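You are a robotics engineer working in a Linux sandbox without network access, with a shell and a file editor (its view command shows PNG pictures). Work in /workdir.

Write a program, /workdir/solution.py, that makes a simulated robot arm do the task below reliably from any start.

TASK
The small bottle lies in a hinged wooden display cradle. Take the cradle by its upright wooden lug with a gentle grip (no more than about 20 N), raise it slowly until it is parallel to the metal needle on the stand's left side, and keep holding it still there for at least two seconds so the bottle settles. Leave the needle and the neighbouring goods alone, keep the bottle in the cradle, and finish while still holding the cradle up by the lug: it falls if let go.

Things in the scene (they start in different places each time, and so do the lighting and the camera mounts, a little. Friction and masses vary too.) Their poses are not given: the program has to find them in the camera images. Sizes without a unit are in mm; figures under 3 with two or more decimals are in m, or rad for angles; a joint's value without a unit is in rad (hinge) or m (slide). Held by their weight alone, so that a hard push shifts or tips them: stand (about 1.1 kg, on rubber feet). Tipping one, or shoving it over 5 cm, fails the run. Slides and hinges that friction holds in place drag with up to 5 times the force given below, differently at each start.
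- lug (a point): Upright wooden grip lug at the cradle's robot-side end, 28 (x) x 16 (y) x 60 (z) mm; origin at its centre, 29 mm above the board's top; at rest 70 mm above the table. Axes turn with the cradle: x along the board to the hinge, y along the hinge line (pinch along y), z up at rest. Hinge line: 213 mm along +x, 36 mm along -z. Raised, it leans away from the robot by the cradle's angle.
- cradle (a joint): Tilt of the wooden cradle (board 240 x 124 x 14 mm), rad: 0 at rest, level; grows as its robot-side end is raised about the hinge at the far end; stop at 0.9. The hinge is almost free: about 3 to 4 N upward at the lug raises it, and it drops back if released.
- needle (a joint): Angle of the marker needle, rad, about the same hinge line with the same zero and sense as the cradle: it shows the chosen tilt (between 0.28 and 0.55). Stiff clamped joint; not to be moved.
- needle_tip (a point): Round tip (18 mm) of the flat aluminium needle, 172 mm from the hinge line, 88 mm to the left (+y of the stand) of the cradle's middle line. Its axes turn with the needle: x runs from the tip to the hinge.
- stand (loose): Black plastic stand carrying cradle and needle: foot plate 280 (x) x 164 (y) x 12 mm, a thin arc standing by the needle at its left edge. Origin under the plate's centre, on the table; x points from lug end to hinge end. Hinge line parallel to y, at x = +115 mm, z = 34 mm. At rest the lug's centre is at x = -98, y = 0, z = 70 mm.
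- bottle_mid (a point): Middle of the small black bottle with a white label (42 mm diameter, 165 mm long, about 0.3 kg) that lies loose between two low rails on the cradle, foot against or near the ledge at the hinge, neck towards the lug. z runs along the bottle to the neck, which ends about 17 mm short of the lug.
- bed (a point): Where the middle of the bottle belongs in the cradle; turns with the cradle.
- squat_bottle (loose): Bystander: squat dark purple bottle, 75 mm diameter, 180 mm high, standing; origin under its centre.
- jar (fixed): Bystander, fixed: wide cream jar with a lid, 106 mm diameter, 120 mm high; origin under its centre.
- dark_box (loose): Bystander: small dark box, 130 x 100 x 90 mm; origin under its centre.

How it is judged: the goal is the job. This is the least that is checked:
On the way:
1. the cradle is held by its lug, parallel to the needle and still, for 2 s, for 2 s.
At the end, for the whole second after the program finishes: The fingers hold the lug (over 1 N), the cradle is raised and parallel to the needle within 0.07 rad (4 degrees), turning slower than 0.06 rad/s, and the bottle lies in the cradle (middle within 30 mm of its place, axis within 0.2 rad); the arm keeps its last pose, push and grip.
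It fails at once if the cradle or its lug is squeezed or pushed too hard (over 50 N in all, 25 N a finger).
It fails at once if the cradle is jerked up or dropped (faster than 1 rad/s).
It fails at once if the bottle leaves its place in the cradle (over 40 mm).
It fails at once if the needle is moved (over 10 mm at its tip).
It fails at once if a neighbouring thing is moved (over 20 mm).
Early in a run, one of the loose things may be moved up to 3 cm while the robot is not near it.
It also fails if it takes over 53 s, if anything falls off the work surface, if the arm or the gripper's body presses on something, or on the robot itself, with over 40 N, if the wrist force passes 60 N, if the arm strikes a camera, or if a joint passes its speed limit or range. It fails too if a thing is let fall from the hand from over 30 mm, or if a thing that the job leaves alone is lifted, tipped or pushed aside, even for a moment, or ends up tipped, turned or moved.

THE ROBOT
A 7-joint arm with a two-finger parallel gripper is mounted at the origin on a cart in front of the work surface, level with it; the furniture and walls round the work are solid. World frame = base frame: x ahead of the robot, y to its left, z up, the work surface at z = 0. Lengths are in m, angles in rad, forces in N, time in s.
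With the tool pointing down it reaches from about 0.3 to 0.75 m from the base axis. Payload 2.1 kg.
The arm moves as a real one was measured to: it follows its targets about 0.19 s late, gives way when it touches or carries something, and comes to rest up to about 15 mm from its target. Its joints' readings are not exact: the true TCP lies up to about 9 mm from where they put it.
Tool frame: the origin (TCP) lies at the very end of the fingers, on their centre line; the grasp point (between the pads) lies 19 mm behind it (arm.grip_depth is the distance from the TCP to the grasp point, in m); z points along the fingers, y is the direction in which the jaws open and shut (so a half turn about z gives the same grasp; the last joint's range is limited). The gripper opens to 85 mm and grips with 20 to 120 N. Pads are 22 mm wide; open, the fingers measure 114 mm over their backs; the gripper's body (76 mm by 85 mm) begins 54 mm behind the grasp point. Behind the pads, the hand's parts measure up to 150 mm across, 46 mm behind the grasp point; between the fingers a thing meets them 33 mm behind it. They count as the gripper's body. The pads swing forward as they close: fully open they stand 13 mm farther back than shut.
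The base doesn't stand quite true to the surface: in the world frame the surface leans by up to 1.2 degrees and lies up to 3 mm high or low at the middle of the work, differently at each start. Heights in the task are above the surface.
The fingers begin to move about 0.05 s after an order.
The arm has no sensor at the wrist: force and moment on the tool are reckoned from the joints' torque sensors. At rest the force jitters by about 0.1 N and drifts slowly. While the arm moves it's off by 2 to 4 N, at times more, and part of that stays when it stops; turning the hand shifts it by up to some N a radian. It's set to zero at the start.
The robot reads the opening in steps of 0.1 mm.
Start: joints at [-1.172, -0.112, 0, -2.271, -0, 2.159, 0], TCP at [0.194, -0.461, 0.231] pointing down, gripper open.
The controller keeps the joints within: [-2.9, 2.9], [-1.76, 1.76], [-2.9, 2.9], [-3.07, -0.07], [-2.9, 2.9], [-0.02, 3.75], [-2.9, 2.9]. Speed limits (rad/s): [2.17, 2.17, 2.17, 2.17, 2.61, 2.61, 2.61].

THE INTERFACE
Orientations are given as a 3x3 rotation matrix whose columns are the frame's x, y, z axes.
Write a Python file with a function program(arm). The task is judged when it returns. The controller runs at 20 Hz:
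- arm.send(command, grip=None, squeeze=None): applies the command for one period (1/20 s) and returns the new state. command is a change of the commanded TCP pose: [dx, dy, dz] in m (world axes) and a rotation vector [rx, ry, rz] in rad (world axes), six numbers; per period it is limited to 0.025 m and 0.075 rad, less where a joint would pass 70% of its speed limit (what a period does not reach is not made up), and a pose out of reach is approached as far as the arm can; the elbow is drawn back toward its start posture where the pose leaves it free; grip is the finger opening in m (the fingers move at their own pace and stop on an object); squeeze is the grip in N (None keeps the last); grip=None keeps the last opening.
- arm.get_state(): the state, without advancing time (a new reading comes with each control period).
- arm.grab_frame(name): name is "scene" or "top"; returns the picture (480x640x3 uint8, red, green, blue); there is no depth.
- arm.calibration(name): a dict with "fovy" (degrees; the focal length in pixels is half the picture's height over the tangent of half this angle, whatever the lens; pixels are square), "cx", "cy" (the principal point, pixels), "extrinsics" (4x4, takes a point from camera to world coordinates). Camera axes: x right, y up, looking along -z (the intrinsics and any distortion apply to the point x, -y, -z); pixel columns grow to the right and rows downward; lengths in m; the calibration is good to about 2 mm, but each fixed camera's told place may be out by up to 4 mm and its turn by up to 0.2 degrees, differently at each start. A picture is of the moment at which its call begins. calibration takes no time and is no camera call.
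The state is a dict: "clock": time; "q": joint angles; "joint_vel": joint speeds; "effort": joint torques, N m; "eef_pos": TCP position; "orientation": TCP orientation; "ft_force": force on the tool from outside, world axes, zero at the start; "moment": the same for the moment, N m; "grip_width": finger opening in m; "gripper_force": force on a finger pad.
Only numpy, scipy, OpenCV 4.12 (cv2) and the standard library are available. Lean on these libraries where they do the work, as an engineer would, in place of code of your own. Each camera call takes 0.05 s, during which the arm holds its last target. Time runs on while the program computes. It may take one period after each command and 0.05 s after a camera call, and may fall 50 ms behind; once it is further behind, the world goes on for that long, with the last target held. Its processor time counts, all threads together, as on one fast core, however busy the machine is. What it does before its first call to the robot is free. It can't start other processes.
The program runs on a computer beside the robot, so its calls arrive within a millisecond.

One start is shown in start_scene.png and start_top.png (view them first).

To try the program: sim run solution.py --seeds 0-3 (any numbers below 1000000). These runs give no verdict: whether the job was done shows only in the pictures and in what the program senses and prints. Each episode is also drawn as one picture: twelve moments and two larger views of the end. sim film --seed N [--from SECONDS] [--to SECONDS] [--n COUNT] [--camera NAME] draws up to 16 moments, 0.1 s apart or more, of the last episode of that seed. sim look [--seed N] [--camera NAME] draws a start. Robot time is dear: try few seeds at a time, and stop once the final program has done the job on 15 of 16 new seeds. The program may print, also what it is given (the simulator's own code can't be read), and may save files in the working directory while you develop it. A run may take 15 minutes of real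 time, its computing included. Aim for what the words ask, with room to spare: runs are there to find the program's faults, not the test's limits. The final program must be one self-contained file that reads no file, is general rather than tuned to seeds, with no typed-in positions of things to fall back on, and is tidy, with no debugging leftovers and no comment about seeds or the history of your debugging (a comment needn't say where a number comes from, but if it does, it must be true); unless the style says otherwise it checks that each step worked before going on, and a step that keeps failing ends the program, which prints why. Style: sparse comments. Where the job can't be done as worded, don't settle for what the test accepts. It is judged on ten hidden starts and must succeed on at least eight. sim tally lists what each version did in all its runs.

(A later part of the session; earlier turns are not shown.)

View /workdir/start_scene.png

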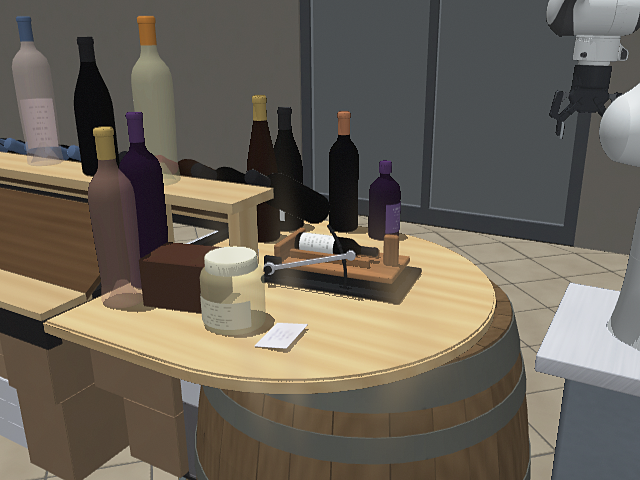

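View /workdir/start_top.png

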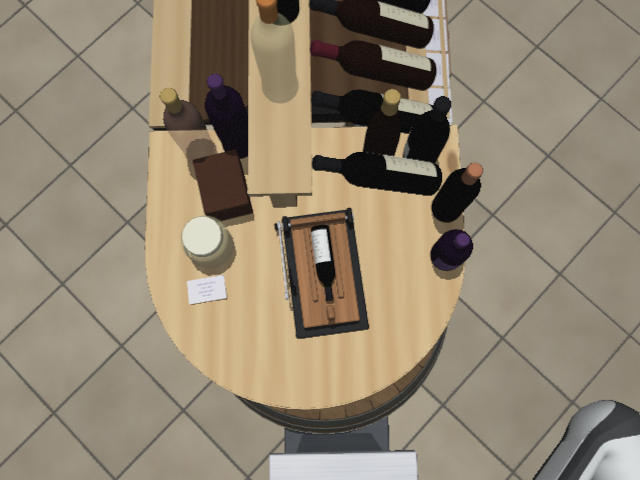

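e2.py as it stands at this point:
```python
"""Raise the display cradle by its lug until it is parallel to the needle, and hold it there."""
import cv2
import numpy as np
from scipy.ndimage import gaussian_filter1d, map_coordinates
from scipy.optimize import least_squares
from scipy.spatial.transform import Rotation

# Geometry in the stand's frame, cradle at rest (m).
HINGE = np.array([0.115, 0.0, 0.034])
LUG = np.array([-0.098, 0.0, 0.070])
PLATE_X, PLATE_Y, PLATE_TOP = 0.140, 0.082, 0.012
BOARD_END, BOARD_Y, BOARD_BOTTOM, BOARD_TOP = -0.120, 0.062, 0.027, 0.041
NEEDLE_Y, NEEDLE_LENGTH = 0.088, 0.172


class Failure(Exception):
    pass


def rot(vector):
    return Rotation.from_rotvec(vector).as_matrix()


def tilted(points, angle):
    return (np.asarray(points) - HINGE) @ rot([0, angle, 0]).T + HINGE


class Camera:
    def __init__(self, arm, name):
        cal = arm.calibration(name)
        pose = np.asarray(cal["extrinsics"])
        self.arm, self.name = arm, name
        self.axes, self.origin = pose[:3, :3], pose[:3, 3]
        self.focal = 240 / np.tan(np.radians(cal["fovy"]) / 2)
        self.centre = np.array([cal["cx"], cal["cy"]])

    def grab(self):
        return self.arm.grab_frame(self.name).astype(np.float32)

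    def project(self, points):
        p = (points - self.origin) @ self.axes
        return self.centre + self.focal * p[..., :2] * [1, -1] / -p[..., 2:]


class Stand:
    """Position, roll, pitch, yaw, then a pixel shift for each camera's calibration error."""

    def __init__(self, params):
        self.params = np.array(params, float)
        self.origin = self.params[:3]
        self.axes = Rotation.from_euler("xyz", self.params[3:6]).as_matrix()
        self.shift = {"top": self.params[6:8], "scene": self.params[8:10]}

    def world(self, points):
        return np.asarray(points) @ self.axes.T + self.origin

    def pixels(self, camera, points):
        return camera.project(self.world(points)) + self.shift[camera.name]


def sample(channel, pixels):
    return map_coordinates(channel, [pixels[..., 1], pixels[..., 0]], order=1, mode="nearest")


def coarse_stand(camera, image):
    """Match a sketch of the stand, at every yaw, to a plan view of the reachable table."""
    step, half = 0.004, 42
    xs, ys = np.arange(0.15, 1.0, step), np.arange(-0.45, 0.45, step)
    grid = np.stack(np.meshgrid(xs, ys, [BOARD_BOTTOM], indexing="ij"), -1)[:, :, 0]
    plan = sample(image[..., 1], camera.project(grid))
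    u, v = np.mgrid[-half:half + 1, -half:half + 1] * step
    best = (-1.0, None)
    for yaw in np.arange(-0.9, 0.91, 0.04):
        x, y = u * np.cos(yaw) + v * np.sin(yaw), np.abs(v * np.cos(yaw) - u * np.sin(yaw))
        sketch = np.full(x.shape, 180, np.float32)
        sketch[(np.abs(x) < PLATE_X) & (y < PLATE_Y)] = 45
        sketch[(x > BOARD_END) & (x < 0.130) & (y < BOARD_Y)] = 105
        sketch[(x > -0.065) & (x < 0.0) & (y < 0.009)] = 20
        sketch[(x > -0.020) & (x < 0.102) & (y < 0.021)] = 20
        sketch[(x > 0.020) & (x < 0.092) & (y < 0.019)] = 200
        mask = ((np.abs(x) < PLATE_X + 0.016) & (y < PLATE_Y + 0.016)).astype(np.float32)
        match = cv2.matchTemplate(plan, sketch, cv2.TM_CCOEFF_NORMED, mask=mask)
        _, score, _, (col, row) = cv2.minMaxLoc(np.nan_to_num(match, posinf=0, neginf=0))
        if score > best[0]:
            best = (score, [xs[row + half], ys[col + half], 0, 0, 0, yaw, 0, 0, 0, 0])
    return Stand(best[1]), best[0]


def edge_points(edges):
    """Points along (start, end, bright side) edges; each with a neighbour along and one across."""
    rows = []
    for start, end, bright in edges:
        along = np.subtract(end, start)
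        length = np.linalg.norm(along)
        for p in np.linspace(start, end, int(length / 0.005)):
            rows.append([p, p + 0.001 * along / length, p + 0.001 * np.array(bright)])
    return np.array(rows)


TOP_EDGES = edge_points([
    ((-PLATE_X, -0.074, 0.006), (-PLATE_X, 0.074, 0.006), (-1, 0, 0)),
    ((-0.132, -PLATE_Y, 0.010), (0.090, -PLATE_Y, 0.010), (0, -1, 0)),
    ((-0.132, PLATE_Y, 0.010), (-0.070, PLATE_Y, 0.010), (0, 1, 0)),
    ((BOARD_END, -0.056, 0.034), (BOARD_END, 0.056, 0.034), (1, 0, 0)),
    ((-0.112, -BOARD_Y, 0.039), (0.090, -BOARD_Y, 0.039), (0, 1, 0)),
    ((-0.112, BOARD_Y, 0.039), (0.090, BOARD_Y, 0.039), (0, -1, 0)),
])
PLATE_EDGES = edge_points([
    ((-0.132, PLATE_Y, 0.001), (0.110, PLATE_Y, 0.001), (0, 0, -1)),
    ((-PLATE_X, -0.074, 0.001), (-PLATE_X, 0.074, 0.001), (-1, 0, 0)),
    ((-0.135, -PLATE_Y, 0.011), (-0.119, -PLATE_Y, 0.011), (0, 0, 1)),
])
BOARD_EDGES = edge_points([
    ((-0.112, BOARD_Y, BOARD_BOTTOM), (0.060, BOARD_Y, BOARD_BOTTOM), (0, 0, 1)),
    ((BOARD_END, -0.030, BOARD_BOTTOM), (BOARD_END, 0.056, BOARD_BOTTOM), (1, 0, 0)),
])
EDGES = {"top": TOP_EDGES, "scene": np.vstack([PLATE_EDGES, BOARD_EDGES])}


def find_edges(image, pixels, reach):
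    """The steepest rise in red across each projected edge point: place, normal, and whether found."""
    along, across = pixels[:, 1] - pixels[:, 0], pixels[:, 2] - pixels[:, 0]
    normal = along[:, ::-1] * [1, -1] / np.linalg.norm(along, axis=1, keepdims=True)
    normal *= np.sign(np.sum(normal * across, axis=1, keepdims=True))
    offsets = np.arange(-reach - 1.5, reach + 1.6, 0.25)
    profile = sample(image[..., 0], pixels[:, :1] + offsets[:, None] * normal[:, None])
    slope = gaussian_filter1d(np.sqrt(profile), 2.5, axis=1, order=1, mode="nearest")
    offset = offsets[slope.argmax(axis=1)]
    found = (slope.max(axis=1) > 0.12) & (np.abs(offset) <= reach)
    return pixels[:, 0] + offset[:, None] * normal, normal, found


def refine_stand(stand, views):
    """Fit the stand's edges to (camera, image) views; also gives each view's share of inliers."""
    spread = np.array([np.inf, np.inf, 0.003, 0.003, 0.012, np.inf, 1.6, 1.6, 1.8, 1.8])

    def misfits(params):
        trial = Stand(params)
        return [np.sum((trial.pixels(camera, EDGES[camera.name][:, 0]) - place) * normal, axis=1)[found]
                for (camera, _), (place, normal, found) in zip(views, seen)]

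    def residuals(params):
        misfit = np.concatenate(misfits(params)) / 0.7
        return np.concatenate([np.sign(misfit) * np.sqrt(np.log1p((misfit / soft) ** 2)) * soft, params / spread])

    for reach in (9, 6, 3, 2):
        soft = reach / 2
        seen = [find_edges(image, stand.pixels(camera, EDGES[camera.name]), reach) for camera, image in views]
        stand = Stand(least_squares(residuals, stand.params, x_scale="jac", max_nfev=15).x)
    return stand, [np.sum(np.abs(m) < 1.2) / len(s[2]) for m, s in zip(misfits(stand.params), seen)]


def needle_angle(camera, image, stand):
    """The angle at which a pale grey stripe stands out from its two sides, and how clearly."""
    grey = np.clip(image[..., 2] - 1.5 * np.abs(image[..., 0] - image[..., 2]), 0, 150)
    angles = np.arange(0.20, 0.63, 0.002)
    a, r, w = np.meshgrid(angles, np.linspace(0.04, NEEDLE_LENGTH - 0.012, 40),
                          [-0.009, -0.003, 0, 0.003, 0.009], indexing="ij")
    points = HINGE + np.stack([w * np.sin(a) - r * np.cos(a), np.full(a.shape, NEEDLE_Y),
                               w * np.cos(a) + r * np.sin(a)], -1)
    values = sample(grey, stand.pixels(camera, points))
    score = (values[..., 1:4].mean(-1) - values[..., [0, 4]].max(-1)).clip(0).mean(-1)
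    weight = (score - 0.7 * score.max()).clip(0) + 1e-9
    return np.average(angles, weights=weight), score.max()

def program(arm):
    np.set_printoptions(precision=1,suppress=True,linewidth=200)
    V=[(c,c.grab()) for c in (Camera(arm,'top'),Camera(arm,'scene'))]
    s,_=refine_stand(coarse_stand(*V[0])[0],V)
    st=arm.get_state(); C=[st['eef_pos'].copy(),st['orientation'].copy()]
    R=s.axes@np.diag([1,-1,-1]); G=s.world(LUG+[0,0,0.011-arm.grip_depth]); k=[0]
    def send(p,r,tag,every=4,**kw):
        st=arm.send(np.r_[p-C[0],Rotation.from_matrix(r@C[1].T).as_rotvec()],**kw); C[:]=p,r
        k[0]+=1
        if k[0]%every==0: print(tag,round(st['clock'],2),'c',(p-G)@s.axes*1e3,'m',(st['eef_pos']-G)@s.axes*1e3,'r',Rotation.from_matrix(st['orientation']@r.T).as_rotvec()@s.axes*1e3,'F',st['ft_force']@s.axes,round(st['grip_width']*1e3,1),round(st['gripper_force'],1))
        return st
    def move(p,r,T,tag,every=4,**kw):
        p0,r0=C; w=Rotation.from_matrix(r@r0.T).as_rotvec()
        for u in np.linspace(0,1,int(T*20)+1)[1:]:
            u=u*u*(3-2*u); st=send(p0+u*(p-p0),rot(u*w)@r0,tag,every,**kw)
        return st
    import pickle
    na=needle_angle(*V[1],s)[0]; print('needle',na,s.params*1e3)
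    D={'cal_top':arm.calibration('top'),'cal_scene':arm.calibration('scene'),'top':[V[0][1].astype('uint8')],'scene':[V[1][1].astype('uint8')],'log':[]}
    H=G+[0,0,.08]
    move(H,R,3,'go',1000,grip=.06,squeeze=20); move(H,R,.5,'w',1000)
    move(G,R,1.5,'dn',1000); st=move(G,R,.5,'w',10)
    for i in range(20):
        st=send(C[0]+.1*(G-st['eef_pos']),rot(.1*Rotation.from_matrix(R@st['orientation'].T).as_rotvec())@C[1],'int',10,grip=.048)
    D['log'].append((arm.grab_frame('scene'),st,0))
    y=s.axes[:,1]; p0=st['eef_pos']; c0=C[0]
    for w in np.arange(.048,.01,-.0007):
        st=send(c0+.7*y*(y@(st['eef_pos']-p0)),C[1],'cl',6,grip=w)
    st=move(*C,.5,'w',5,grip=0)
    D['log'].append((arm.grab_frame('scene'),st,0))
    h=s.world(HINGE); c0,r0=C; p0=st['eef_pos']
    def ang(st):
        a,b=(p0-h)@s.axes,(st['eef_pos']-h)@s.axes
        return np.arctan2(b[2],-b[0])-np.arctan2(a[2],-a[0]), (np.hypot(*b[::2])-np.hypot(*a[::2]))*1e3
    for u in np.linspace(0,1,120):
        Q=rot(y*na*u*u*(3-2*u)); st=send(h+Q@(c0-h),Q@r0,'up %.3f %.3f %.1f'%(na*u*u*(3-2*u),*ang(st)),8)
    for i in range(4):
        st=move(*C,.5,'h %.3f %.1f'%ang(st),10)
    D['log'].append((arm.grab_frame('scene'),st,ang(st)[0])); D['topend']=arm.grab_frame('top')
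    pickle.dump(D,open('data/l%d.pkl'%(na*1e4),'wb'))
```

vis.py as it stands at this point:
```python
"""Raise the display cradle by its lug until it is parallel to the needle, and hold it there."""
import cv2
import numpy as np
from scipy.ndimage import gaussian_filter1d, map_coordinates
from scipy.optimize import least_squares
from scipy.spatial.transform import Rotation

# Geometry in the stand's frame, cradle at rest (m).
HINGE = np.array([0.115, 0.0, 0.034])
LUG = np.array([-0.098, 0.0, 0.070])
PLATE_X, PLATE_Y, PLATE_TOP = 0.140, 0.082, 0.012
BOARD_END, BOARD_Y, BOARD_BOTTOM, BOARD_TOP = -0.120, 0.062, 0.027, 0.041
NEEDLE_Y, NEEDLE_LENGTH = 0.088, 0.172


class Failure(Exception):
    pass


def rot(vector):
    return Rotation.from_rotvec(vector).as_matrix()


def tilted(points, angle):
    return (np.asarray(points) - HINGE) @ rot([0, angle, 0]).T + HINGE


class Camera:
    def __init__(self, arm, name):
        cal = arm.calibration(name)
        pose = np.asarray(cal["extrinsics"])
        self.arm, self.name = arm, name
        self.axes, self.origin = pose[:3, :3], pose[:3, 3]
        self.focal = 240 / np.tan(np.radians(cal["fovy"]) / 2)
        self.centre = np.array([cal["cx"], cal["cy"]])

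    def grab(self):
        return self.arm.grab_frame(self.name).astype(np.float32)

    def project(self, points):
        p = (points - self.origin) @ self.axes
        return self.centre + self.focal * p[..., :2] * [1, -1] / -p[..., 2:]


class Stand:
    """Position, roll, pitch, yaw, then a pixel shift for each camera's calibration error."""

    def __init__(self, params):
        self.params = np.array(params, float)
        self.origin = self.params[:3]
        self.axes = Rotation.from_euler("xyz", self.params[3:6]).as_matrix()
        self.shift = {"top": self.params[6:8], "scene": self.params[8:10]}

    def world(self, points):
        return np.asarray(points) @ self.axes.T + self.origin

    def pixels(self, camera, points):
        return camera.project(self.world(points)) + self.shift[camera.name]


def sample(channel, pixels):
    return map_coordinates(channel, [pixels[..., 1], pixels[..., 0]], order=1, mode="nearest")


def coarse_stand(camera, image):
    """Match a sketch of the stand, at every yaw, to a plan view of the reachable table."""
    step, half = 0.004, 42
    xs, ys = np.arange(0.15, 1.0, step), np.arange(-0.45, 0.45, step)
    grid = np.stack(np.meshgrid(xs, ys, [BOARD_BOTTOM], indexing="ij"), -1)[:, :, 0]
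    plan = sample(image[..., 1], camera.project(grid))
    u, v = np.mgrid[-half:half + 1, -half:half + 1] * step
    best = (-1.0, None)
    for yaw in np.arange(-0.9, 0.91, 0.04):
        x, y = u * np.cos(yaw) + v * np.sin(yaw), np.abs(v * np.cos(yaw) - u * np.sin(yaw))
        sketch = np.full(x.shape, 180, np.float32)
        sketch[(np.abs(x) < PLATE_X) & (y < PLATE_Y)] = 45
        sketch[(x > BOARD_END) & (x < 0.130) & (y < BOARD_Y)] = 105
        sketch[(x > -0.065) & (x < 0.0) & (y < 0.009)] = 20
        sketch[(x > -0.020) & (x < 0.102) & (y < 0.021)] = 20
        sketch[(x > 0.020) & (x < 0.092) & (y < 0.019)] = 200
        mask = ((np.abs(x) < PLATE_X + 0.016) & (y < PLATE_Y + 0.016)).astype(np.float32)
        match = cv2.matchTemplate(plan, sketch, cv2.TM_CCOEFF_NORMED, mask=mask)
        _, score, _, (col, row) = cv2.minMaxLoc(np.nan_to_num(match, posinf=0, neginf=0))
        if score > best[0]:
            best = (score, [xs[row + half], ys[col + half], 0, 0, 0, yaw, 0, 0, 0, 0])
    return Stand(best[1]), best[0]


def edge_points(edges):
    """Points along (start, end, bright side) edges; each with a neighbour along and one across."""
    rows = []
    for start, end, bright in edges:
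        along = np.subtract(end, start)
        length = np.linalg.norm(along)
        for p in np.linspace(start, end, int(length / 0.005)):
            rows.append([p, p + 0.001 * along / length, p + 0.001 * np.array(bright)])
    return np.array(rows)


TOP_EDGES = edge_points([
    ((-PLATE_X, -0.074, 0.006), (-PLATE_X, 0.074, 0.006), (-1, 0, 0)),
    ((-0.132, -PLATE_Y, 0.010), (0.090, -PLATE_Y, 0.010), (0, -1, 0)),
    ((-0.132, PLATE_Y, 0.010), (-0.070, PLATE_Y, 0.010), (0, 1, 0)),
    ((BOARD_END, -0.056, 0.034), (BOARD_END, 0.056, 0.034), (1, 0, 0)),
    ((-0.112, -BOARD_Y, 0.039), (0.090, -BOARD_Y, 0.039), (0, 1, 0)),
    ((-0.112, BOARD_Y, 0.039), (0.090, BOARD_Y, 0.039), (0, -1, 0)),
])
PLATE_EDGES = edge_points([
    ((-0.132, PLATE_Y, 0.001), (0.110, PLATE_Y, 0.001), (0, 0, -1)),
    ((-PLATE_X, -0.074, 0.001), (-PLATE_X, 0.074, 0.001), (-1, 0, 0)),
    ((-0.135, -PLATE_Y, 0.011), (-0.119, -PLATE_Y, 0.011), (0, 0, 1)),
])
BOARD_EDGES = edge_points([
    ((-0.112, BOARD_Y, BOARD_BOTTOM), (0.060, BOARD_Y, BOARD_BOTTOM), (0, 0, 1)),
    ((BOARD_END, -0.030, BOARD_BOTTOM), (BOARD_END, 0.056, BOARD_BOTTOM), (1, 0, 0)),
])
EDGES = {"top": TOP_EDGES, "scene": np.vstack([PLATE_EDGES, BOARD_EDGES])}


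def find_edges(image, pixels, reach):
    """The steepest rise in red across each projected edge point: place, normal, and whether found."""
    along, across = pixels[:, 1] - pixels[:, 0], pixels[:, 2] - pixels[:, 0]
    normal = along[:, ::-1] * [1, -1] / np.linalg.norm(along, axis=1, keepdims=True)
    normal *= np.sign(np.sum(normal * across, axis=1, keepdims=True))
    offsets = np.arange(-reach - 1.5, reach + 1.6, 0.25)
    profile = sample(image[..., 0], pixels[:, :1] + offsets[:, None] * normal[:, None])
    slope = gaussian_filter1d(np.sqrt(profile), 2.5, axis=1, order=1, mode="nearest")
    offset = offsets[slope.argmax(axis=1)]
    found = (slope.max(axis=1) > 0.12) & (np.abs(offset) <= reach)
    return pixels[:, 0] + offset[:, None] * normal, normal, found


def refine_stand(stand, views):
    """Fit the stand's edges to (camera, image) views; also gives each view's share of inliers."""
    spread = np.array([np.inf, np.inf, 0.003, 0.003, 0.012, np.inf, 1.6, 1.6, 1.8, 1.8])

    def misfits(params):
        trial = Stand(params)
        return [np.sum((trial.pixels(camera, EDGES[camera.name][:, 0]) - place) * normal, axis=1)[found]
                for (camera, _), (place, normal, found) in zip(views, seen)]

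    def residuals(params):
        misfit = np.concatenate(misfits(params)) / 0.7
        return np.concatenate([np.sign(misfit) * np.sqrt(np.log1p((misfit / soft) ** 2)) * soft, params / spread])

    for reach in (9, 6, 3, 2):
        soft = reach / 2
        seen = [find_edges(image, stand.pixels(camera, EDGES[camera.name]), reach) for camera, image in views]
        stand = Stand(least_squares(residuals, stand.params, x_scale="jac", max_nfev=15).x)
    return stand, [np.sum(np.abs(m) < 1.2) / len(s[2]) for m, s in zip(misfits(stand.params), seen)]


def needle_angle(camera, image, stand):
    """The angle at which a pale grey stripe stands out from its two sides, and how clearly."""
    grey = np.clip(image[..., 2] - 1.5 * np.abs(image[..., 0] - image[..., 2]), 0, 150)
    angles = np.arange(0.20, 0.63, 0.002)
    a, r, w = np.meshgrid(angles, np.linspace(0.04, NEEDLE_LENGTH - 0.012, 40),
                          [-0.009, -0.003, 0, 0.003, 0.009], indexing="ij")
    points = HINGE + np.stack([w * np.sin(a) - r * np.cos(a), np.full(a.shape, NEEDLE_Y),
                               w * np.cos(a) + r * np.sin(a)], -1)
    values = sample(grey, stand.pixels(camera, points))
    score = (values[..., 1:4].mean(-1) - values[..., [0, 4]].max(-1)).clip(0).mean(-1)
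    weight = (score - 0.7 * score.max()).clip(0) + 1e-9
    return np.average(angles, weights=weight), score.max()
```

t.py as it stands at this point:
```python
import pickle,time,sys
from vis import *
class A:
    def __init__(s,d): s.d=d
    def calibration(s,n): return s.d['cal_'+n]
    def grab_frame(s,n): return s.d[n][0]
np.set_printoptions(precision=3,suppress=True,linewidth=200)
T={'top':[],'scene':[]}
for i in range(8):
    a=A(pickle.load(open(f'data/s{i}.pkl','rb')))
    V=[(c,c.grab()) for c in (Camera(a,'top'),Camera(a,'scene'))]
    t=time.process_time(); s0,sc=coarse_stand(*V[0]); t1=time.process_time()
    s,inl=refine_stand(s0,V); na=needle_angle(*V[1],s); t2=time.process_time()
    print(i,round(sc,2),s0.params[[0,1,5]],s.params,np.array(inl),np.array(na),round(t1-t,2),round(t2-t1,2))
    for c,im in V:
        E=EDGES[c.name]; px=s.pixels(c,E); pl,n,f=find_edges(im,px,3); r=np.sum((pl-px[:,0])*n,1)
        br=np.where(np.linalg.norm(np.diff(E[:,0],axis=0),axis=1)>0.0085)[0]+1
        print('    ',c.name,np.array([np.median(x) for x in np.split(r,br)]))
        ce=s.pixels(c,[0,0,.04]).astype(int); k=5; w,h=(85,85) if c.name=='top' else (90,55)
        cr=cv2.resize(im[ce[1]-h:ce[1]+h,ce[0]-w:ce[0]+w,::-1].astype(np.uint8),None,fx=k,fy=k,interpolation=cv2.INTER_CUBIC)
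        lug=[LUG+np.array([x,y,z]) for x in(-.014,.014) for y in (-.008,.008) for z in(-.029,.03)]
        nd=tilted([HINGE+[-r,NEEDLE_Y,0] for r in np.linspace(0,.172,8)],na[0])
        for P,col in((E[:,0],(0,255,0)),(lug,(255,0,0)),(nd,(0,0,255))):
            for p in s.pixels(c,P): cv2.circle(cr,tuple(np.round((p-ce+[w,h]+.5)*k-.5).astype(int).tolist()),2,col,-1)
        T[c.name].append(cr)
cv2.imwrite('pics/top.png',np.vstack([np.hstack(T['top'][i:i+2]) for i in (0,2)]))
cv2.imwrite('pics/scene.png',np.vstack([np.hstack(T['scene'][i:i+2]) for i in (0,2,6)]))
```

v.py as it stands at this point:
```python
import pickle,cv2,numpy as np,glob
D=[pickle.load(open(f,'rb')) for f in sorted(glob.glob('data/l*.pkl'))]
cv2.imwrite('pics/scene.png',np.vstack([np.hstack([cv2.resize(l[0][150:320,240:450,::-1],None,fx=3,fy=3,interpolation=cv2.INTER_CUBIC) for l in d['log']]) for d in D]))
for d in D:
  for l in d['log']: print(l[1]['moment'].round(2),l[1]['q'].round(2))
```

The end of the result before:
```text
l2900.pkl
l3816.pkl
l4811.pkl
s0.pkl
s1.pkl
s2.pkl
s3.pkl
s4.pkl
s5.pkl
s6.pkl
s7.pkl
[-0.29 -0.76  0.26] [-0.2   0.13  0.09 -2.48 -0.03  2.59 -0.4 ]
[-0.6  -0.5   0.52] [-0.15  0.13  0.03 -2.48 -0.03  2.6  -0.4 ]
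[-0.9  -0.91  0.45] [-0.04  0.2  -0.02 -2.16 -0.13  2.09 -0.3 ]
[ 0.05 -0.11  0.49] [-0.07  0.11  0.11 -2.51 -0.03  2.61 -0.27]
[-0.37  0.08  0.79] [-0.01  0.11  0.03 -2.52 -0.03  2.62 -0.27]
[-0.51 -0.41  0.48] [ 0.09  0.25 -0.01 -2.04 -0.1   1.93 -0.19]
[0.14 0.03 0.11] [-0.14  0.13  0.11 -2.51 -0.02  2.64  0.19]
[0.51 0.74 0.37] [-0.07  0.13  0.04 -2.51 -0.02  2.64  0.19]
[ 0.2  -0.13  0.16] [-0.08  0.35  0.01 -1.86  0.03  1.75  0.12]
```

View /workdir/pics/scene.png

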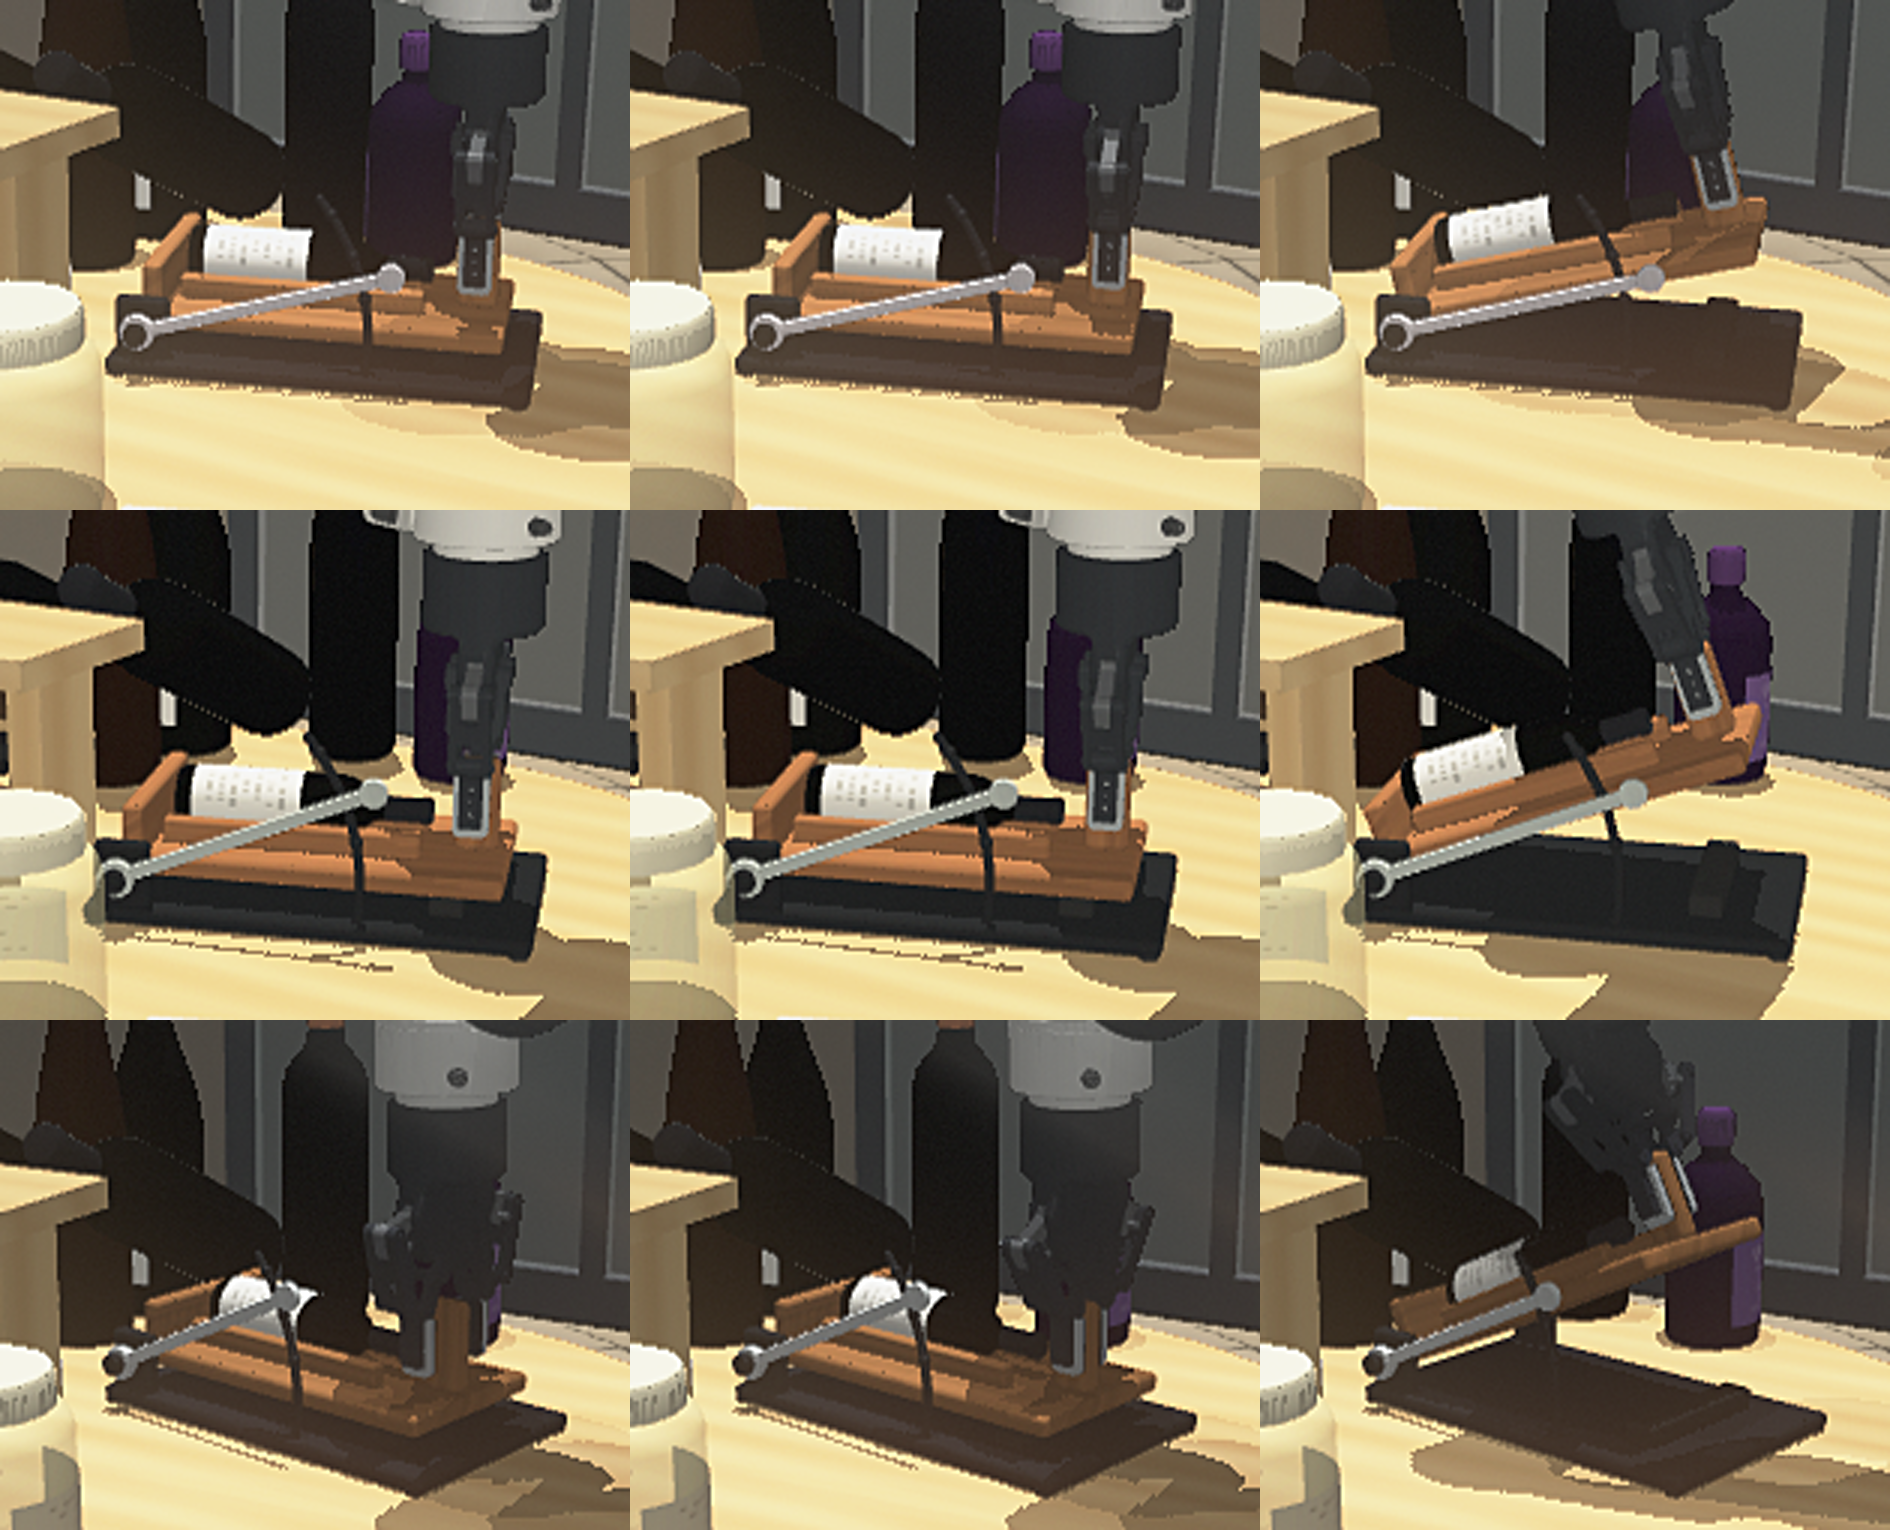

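```bash
cd /workdir; python3 - <<'E'
s=open('e2.py').read()
s=s.replace("'F',st['ft_force']@s.axes,","'F',st['ft_force']@s.axes,'M',st['moment']@s.axes*10,")
a=s.index("    for w in np.arange(.048"); b=s.index("    h=s.world(HINGE)")
s=s[:a]+'''    w=.048
    while st['gripper_force']<11:
        w-=.0007 if w>.018 else .00004
        st=send(c0+.7*y*(y@(st['eef_pos']-p0)),C[1],'cl %.2f'%(w*1e3),20 if w>.0165 else 1,grip=w)
    st=move(*C,1,'w',4)
'''+s[b:]
s=s.replace("pickle.dump","#")
open('e3.py','w').write(s)
E
sim run e3.py --seeds 7
```

```text
seed 7: ran (21.93 s, 0.28 s of it while the program computed)
  peaks (forces smoothed over 0.04 s; joint_speed as a share of its limit): {'wrist_N': 4.19, 'joint_speed': 0.19}
  printed:
    needle 0.48115575748099704 [  564.2   -30.8    -5.1     4.2    -0.8  -199.6   161.3 -1010.4  1772.9 -1351.6]
    w 5.88 c [0. 0. 0.] m [-2.1 -0.3  0.5] r [ 8.1 12.7  6. ] F [-1.7  1.3  0.3] M [0.9 1.4 1.3] 60.0 0.0
    int 6.38 c [ 1.5  0.2 -0.6] m [-0.3  0.3  0.9] r [12.2 15.7  7.1] F [-2.6  1.1  0.7] M [0.8 2.2 1.7] 48.0 0.0
    int 6.88 c [ 1.1 -0.2 -1.5] m [0.6 0.2 0.5] r [10.4 13.3  5.2] F [-1.3  1.2  1.5] M [1.3 0.5 1.1] 48.0 0.0
    cl 41.00 7.43 c [ 1.1 -0.6 -1.5] m [ 0.4 -0.4  0.1] r [ 8.3 12.7  5.2] F [-1.4  1.3  1.9] M [1.7 0.4 1.2] 41.7 0.0
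    cl 27.00 8.43 c [ 1.1 -1.5 -1.5] m [ 0.6 -1.8 -0.1] r [ 4.9 12.2  4.2] F [-1.3  0.9  1.3] M [1.  0.6 1. ] 27.7 0.0
    cl 17.62 9.43 c [ 1.1 -3.3 -1.5] m [ 0.8 -4.4 -0.3] r [ 2.4 11.9  0.2] F [-1.8  1.1  0.5] M [0.5 1.7 1.4] 17.6 0.1
    cl 16.82 10.43 c [ 1.1 -3.7 -1.5] m [ 0.9 -4.8 -0.3] r [ 0.9 11.7  0.2] F [-1.8  1.4  0.6] M [1.  1.8 1.6] 16.9 0.1
    cl 16.46 10.88 c [ 1.1 -3.8 -1.5] m [ 0.9 -4.9 -0.4] r [ 0.4 11.7  0.2] F [-2.1  1.4  1.3] M [1.4 2.6 1.8] 16.5 1.7
    cl 16.42 10.93 c [ 1.1 -3.8 -1.5] m [ 0.8 -4.9 -0.4] r [ 0.3 11.7  0.3] F [-2.1  1.4  1.5] M [1.6 2.6 1.9] 16.5 2.2
    cl 16.38 10.98 c [ 1.1 -3.8 -1.5] m [ 0.8 -4.9 -0.4] r [ 0.3 11.7  0.3] F [-2.2  1.4  1.6] M [1.6 2.8 2.1] 16.5 2.8
    cl 16.34 11.03 c [ 1.1 -3.8 -1.5] m [ 0.8 -4.9 -0.4] r [ 0.2 11.7  0.3] F [-2.2  1.4  1.7] M [1.9 3.1 2.1] 16.5 3.4
    cl 16.30 11.08 c [ 1.1 -3.8 -1.5] m [ 0.8 -4.9 -0.4] r [ 0.2 11.7  0.4] F [-2.4  1.4  1.8] M [1.9 3.2 2.2] 16.4 4.1
    cl 16.26 11.13 c [ 1.1 -3.8 -1.5] m [ 0.8 -4.9 -0.4] r [ 0.1 11.7  0.4] F [-2.4  1.3  2.1] M [2.1 3.5 2.3] 16.4 4.8
    cl 16.22 11.18 c [ 1.1 -3.8 -1.5] m [ 0.9 -4.9 -0.4] r [ 0.1 11.6  0.4] F [-2.5  1.2  2.2] M [2.2 3.5 2.3] 16.4 5.5
    cl 16.18 11.23 c [ 1.1 -3.8 -1.5] m [ 0.9 -4.9 -0.4] r [ 0.1 11.6  0.4] F [-2.6  1.3  2.4] M [2.3 3.8 2.4] 16.4 6.2
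    cl 16.14 11.28 c [ 1.1 -3.8 -1.5] m [ 0.9 -4.9 -0.4] r [ 0.  11.6  0.4] F [-2.6  1.2  2.5] M [2.5 4.  2.5] 16.4 7.0
    cl 16.10 11.33 c [ 1.1 -3.8 -1.5] m [ 0.9 -4.9 -0.4] r [-0.  11.6  0.5] F [-2.7  1.1  2.7] M [2.5 4.2 2.5] 16.3 7.7
    cl 16.06 11.38 c [ 1.1 -3.8 -1.5] m [ 0.9 -4.9 -0.4] r [-0.1 11.6  0.4] F [-2.7  1.1  2.9] M [2.6 4.3 2.5] 16.3 8.5
    cl 16.02 11.43 c [ 1.1 -3.8 -1.5] m [ 0.9 -4.9 -0.4] r [-0.1 11.6  0.5] F [-2.8  1.   3. ] M [2.8 4.5 2.5] 16.3 9.4
    cl 15.98 11.48 c [ 1.1 -3.8 -1.5] m [ 0.9 -4.9 -0.4] r [-0.1 11.6  0.5] F [-2.8  1.   3.2] M [2.8 4.6 2.6] 16.3 10.2
    cl 15.94 11.53 c [ 1.1 -3.8 -1.5] m [ 0.8 -4.9 -0.4] r [-0.2 11.6  0.5] F [-2.8  0.9  3.4] M [3.  4.8 2.7] 16.3 11.0
    w 11.63 c [ 1.1 -3.8 -1.5] m [ 0.8 -4.9 -0.4] r [-0.2 11.6  0.5] F [-2.9  0.8  3.5] M [3.1 5.  2.7] 16.3 11.9
    w 11.83 c [ 1.1 -3.8 -1.5] m [ 0.8 -4.9 -0.4] r [-0.4 11.6  0.6] F [-2.9  0.8  3.5] M [3.1 5.1 2.7] 16.3 12.0
    w 12.03 c [ 1.1 -3.8 -1.5] m [ 0.9 -4.9 -0.4] r [-0.5 11.6  0.7] F [-2.9  0.8  3.6] M [3.1 5.1 2.6] 16.3 12.2
    w 12.23 c [ 1.1 -3.8 -1.5] m [ 0.8 -4.9 -0.4] r [-0.7 11.6  0.8] F [-2.8  0.8  3.6] M [3.3 5.1 2.5] 16.3 12.3
    w 12.43 c [ 1.1 -3.8 -1.5] m [ 0.8 -4.9 -0.4] r [-0.8 11.5  0.9] F [-2.9  0.7  3.8] M [3.3 5.1 2.6] 16.3 12.4
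    up 0.002 -0.000 -0.0 12.83 c [ 1.2 -3.8 -1. ] m [ 0.8 -4.9 -0.4] r [-1.  9.  1.] F [-2.9  0.9  3.9] M [3.6 5.3 2.6] 16.3 12.6
    up 0.016 -0.000 0.0 13.23 c [ 1.6 -3.8  1.9] m [ 0.9 -5.  -0.4] r [-1.1 -4.5  1. ] F [-2.9  1.1  3.9] M [4.  5.2 2.7] 16.3 12.6
    up 0.040 0.001 0.0 13.63 c [ 2.4 -3.8  6.9] m [ 0.9 -5.   0.1] r [ -1.7 -25.1   0.9] F [-0.2  1.7 -2.5] M [ 6.2 -3.1  2.3] 16.3 12.5
    up 0.072 0.021 0.2 14.03 c [ 3.6 -3.8 13.6] m [ 1.3 -5.4  4.9] r [ -6.1 -30.8  -2.1] F [-1.1  1.1 -3. ] M [ 6.6 -1.3  1.7] 16.3 17.4
    up 0.111 0.056 0.5 14.43 c [ 5.4 -3.8 21.7] m [ 2.4 -6.  12.6] r [ -8.3 -34.3  -4.3] F [-1.6 -0.9 -3.3] M [ 4.5 -1.8  1.8] 16.3 19.0
    up 0.154 0.099 0.9 14.83 c [ 7.8 -3.8 30.8] m [ 4.  -6.5 21.8] r [ -9.8 -37.9  -2.6] F [-1.2 -1.4 -3.8] M [ 3.3 -2.9  1.8] 16.3 18.6
    up 0.201 0.143 1.3 15.23 c [10.8 -3.8 40.3] m [ 6.1 -7.1 31.2] r [-11.6 -39.5  -3. ] F [-1.8 -1.2 -3.7] M [ 3.1 -2.9  2. ] 16.3 19.0
    up 0.250 0.190 1.7 15.63 c [14.3 -3.8 50. ] m [ 8.7 -7.7 41. ] r [-13.6 -40.1  -3.2] F [-2.3 -1.8 -2.7] M [ 2.1 -3.3  2. ] 16.3 19.1
    up 0.298 0.238 2.2 16.03 c [18.3 -3.8 59.5] m [11.8 -8.2 50.9] r [-15.2 -39.5  -3.5] F [-2.5 -1.3 -2.1] M [ 2.5 -3.8  1.8] 16.3 18.9
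    up 0.344 0.285 2.7 16.43 c [22.6 -3.8 68.3] m [15.3 -8.8 60.4] r [-16.3 -37.7  -3.8] F [-2.  -1.7 -2.1] M [ 1.4 -4.7  1.3] 16.3 18.8
    up 0.386 0.330 3.1 16.83 c [26.8 -3.8 76.3] m [19.  -9.3 69.3] r [-17.2 -34.7  -3.8] F [-2.6 -1.9 -2. ] M [ 0.8 -4.2  1.4] 16.3 18.8
    up 0.422 0.370 3.5 17.23 c [30.7 -3.8 83. ] m [22.7 -9.7 77. ] r [-17.9 -30.7  -4. ] F [-3.3 -1.6 -1. ] M [ 1.4 -3.7  1.5] 16.3 18.8
    up 0.451 0.404 3.8 17.63 c [34.1 -3.8 88.3] m [ 26.  -10.   83.5] r [-18.6 -25.7  -4.2] F [-3.4 -1.4  0.1] M [ 1.7 -3.4  1.4] 16.3 18.6
    up 0.472 0.431 4.1 18.03 c [36.4 -3.8 91.8] m [ 28.7 -10.2  88.4] r [-19.2 -19.8  -4.4] F [-4.7 -1.7  0.5] M [ 1.3 -1.6  1.8] 16.3 18.4
    up 0.481 0.448 4.3 18.43 c [37.5 -3.8 93.5] m [ 30.4 -10.4  91.3] r [-19.5 -13.   -4.6] F [-4.8 -2.6  0.8] M [ 0.1 -1.3  1.6] 16.3 18.4
    h 0.451 4.3 18.93 c [37.6 -3.8 93.5] m [ 31.  -10.4  92.2] r [-19.7  -8.5  -4.7] F [-5.2 -2.4  0.7] M [ 0.2 -0.6  1.7] 16.3 18.4
    h 0.454 4.3 19.43 c [37.6 -3.8 93.5] m [ 31.  -10.4  92.2] r [-19.6  -8.4  -4.7] F [-5.1 -2.4  0.5] M [ 0.3 -0.7  1.5] 16.3 18.4
    h 0.454 4.3 19.93 c [37.6 -3.8 93.5] m [ 31.  -10.4  92.2] r [-19.6  -8.4  -4.8] F [-5.1 -2.3  0.4] M [ 0.5 -0.6  1.4] 16.3 18.3
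    h 0.454 4.3 20.43 c [37.6 -3.8 93.5] m [ 31.  -10.4  92.2] r [-19.6  -8.4  -4.9] F [-5.1 -2.3  0.4] M [ 0.7 -0.6  1.4] 16.3 18.3
seed 7 drawn, picture: /workdir/pics/film_13_7.png
1 run
```

```bash
cd /workdir; python3 - <<'E'
s=open('vis.py').read()
s=s.replace("gaussian_filter1d(np.sqrt(profile), 2.5","gaussian_filter1d(profile ** PW, 2.5").replace("> 0.12)","> (0.12 if PW<.6 else 1.5))").replace("class Failure","PW=.5\nROLL=.003\nclass Failure").replace("0.003, 0.003, 0.012","0.003, ROLL, 0.012")
s+='''

def cradle_angle(camera, image, stand):
    """The angle at which the outline of the board's free end best encloses wood colour, and how clearly."""
    red, green, blue = np.moveaxis(image, -1, 0)
    wood = (np.minimum(red - green, 1.5 * (green - blue)) / (red + green + 40)).clip(0.05, 0.17)
    corners = [(x, y, z) for x in (BOARD_END, -0.068) for y in (-BOARD_Y, BOARD_Y)
               for z in (BOARD_BOTTOM + 0.001, BOARD_TOP - 0.001)]
    angles, score = np.arange(-0.06, 0.70, 0.003), []
    for angle in angles:
        hull = cv2.convexHull(stand.pixels(camera, tilted(corners, angle)).astype(np.float32))[:, 0]
        sides = np.roll(hull, -1, axis=0) - hull
        lengths = np.linalg.norm(sides, axis=1)
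        outward = 1.2 * sides[:, ::-1] * [1, -1] / lengths[:, None]
        outline = hull + np.linspace(0.05, 0.95, 16)[:, None, None] * sides
        contrast = sample(wood, outline - outward) - sample(wood, outline + outward)
        score.append(np.average(contrast.mean(0), weights=lengths))
    return angles, np.array(score)
'''
open('vis2.py','w').write(s)
E
cat > t2.py <<'E'
import pickle,glob,time,vis2
from vis2 import *
class A:
    def __init__(s,d): s.d=d
    def calibration(s,n): return s.d['cal_'+n]
    def grab_frame(s,n): return s.d[n][0]
np.set_printoptions(precision=3,suppress=True,linewidth=200)
def load(f):
    d=pickle.load(open(f,'rb')); a=A(d); V=[(c,c.grab()) for c in (Camera(a,'top'),Camera(a,'scene'))]; return d,V,coarse_stand(*V[0])[0]
def needle2(camera,image,stand):
    grey = np.clip(image[..., 2] - 1.5 * np.abs(image[..., 0] - image[..., 2]), 0, 150)
    angles=np.arange(.2,.63,.002); offs=np.arange(-.006,.0061,.0005)
    a,o,r,w=np.meshgrid(angles,offs,np.linspace(.025,.16,50),[-0.009, -0.004, 0, 0.004, 0.009],indexing='ij'); w=w+o
    points = HINGE + np.stack([w * np.sin(a) - r * np.cos(a), np.full(a.shape, NEEDLE_Y), w * np.cos(a) + r * np.sin(a)], -1)
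    v = sample(grey, stand.pixels(camera, points)); sc=(v[..., 1:4].mean(-1) - v[..., [0, 4]].max(-1)).clip(0).mean(-1)
    W=(sc-.85*sc.max()).clip(0); return np.average(a[...,0,0],weights=W),np.average(o[...,0,0],weights=W)*1e3
L=[load(f'data/s{i}.pkl') for i in range(8)]
for pw,roll,dz in((.5,.003,0),(.5,.012,0),(.5,.012,.001),(1,.012,0),(1,.012,.001),(1,.005,.001)):
    vis2.PW,vis2.ROLL=pw,roll; EDGES['scene']=np.vstack([PLATE_EDGES,BOARD_EDGES+[0,0,dz]]); R=[]
    for d,V,s0 in L:
        s,inl=refine_stand(s0,V); R.append([*s.params[2:5],*s.params[6:],min(inl),needle_angle(*V[1],s)[0],*needle2(*V[1],s)])
    R=np.array(R); print(pw,roll,dz,'mean',R.mean(0)); print(R[:,[1,7,8,9,10]].T)
for f in sorted(glob.glob('data/l*.pkl')):
    d,V,s0=load(f); s,_=refine_stand(s0,V)
    for im,st,k in d['log']:
        t=time.time();a,sc=cradle_angle(V[1][0],im.astype(np.float32),s); b=a[sc.argmax()]
        print(f,np.array([k,b,np.average(a,weights=(sc-.7*sc.max()).clip(0)),sc.max(),sc[abs(a-b)>.04].max(),time.time()-t]))
E
python3 t2.py
```

```text
0.5 0.003 0 mean [-0.002  0.003  0.005  0.435  0.179  0.468 -1.376  0.956  0.356  0.349  0.461]
[[ 0.003  0.003  0.001  0.002  0.002  0.004  0.002  0.004]
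 [ 0.947  0.969  0.962  0.957  0.969  0.924  0.962  0.962]
 [ 0.325  0.381  0.403  0.319  0.29   0.285  0.363  0.481]
 [ 0.306  0.396  0.395  0.319  0.289  0.281  0.348  0.461]
 [ 1.699 -1.574  0.783 -0.049  0.084  0.121  1.134  1.488]]
0.5 0.012 0 mean [-0.002  0.016  0.005  1.114 -0.1    0.156 -1.104  0.97   0.347  0.349 -0.308]
[[ 0.016  0.018  0.009  0.012  0.013  0.026  0.009  0.025]
 [ 0.969  0.985  0.962  0.957  0.969  0.954  0.977  0.985]
 [ 0.312  0.375  0.397  0.314  0.285  0.275  0.356  0.463]
 [ 0.307  0.394  0.395  0.318  0.288  0.28   0.347  0.461]
 [ 0.385 -2.108  0.262 -0.558 -0.324 -0.843  0.653  0.069]]
0.5 0.012 0.001 mean [-0.002  0.015  0.004  0.278  0.33   0.183 -0.79   0.973  0.352  0.35   0.118]
[[ 0.013  0.016  0.01   0.009  0.012  0.025  0.008  0.023]
 [ 0.969  0.992  0.952  0.962  0.977  0.962  0.977  0.992]
 [ 0.32   0.381  0.402  0.321  0.288  0.28   0.361  0.466]
 [ 0.307  0.395  0.396  0.319  0.288  0.281  0.348  0.462]
 [ 1.132 -1.552  0.535 -0.023 -0.062 -0.383  1.018  0.28 ]]
1 0.012 0 mean [-0.002  0.011  0.007  1.511 -0.209  0.488 -1.319  0.948  0.354  0.347  0.461]
[[ 0.013  0.016 -0.013  0.01   0.011  0.024  0.007  0.021]
 [ 0.969  0.962  0.904  0.916  0.969  0.901  0.985  0.977]
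 [ 0.322  0.376  0.415  0.317  0.289  0.279  0.361  0.471]
 [ 0.305  0.391  0.394  0.316  0.287  0.277  0.347  0.461]
 [ 1.491 -1.613  1.755 -0.021  0.199 -0.037  1.141  0.77 ]]
1 0.012 0.001 mean [-0.002  0.011  0.006  0.997  0.107  0.477 -1.12   0.949  0.356  0.348  0.63 ]
[[ 0.012  0.013 -0.004  0.007  0.01   0.022  0.007  0.021]
 [ 0.969  0.992  0.888  0.908  0.954  0.901  0.985  0.992]
 [ 0.324  0.382  0.415  0.322  0.291  0.283  0.363  0.471]
 [ 0.305  0.392  0.395  0.318  0.288  0.278  0.348  0.461]
 [ 1.68  -1.076  1.707  0.256  0.311  0.214  1.187  0.762]]
1 0.005 0.001 mean [-0.002  0.005  0.006  0.629  0.291  0.632 -1.145  0.943  0.36   0.349  0.94 ]
[[ 0.006  0.006 -0.001  0.004  0.005  0.009  0.003  0.01 ]
 [ 0.969  0.985  0.856  0.908  0.954  0.908  0.985  0.977]
 [ 0.33   0.385  0.412  0.324  0.293  0.289  0.366  0.482]
 [ 0.306  0.393  0.395  0.319  0.288  0.28   0.348  0.46 ]
 [ 2.189 -0.832  1.498  0.348  0.556  0.603  1.458  1.702]]
data/l2900.pkl [0.    0.    0.001 0.042 0.024 0.019]
data/l2900.pkl [0.    0.    0.001 0.042 0.025 0.018]
data/l2900.pkl [0.261 0.261 0.259 0.06  0.004 0.019]
data/l3816.pkl [ 0.     0.    -0.001  0.067  0.022  0.018]
data/l3816.pkl [ 0.     0.    -0.001  0.067  0.03   0.018]
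data/l3816.pkl [0.35  0.348 0.349 0.073 0.006 0.018]
data/l4811.pkl [ 0.     0.    -0.     0.039  0.003  0.017]
data/l4811.pkl [ 0.     0.    -0.     0.036  0.005  0.017]
data/l4811.pkl [0.455 0.456 0.457 0.043 0.011 0.018]
```

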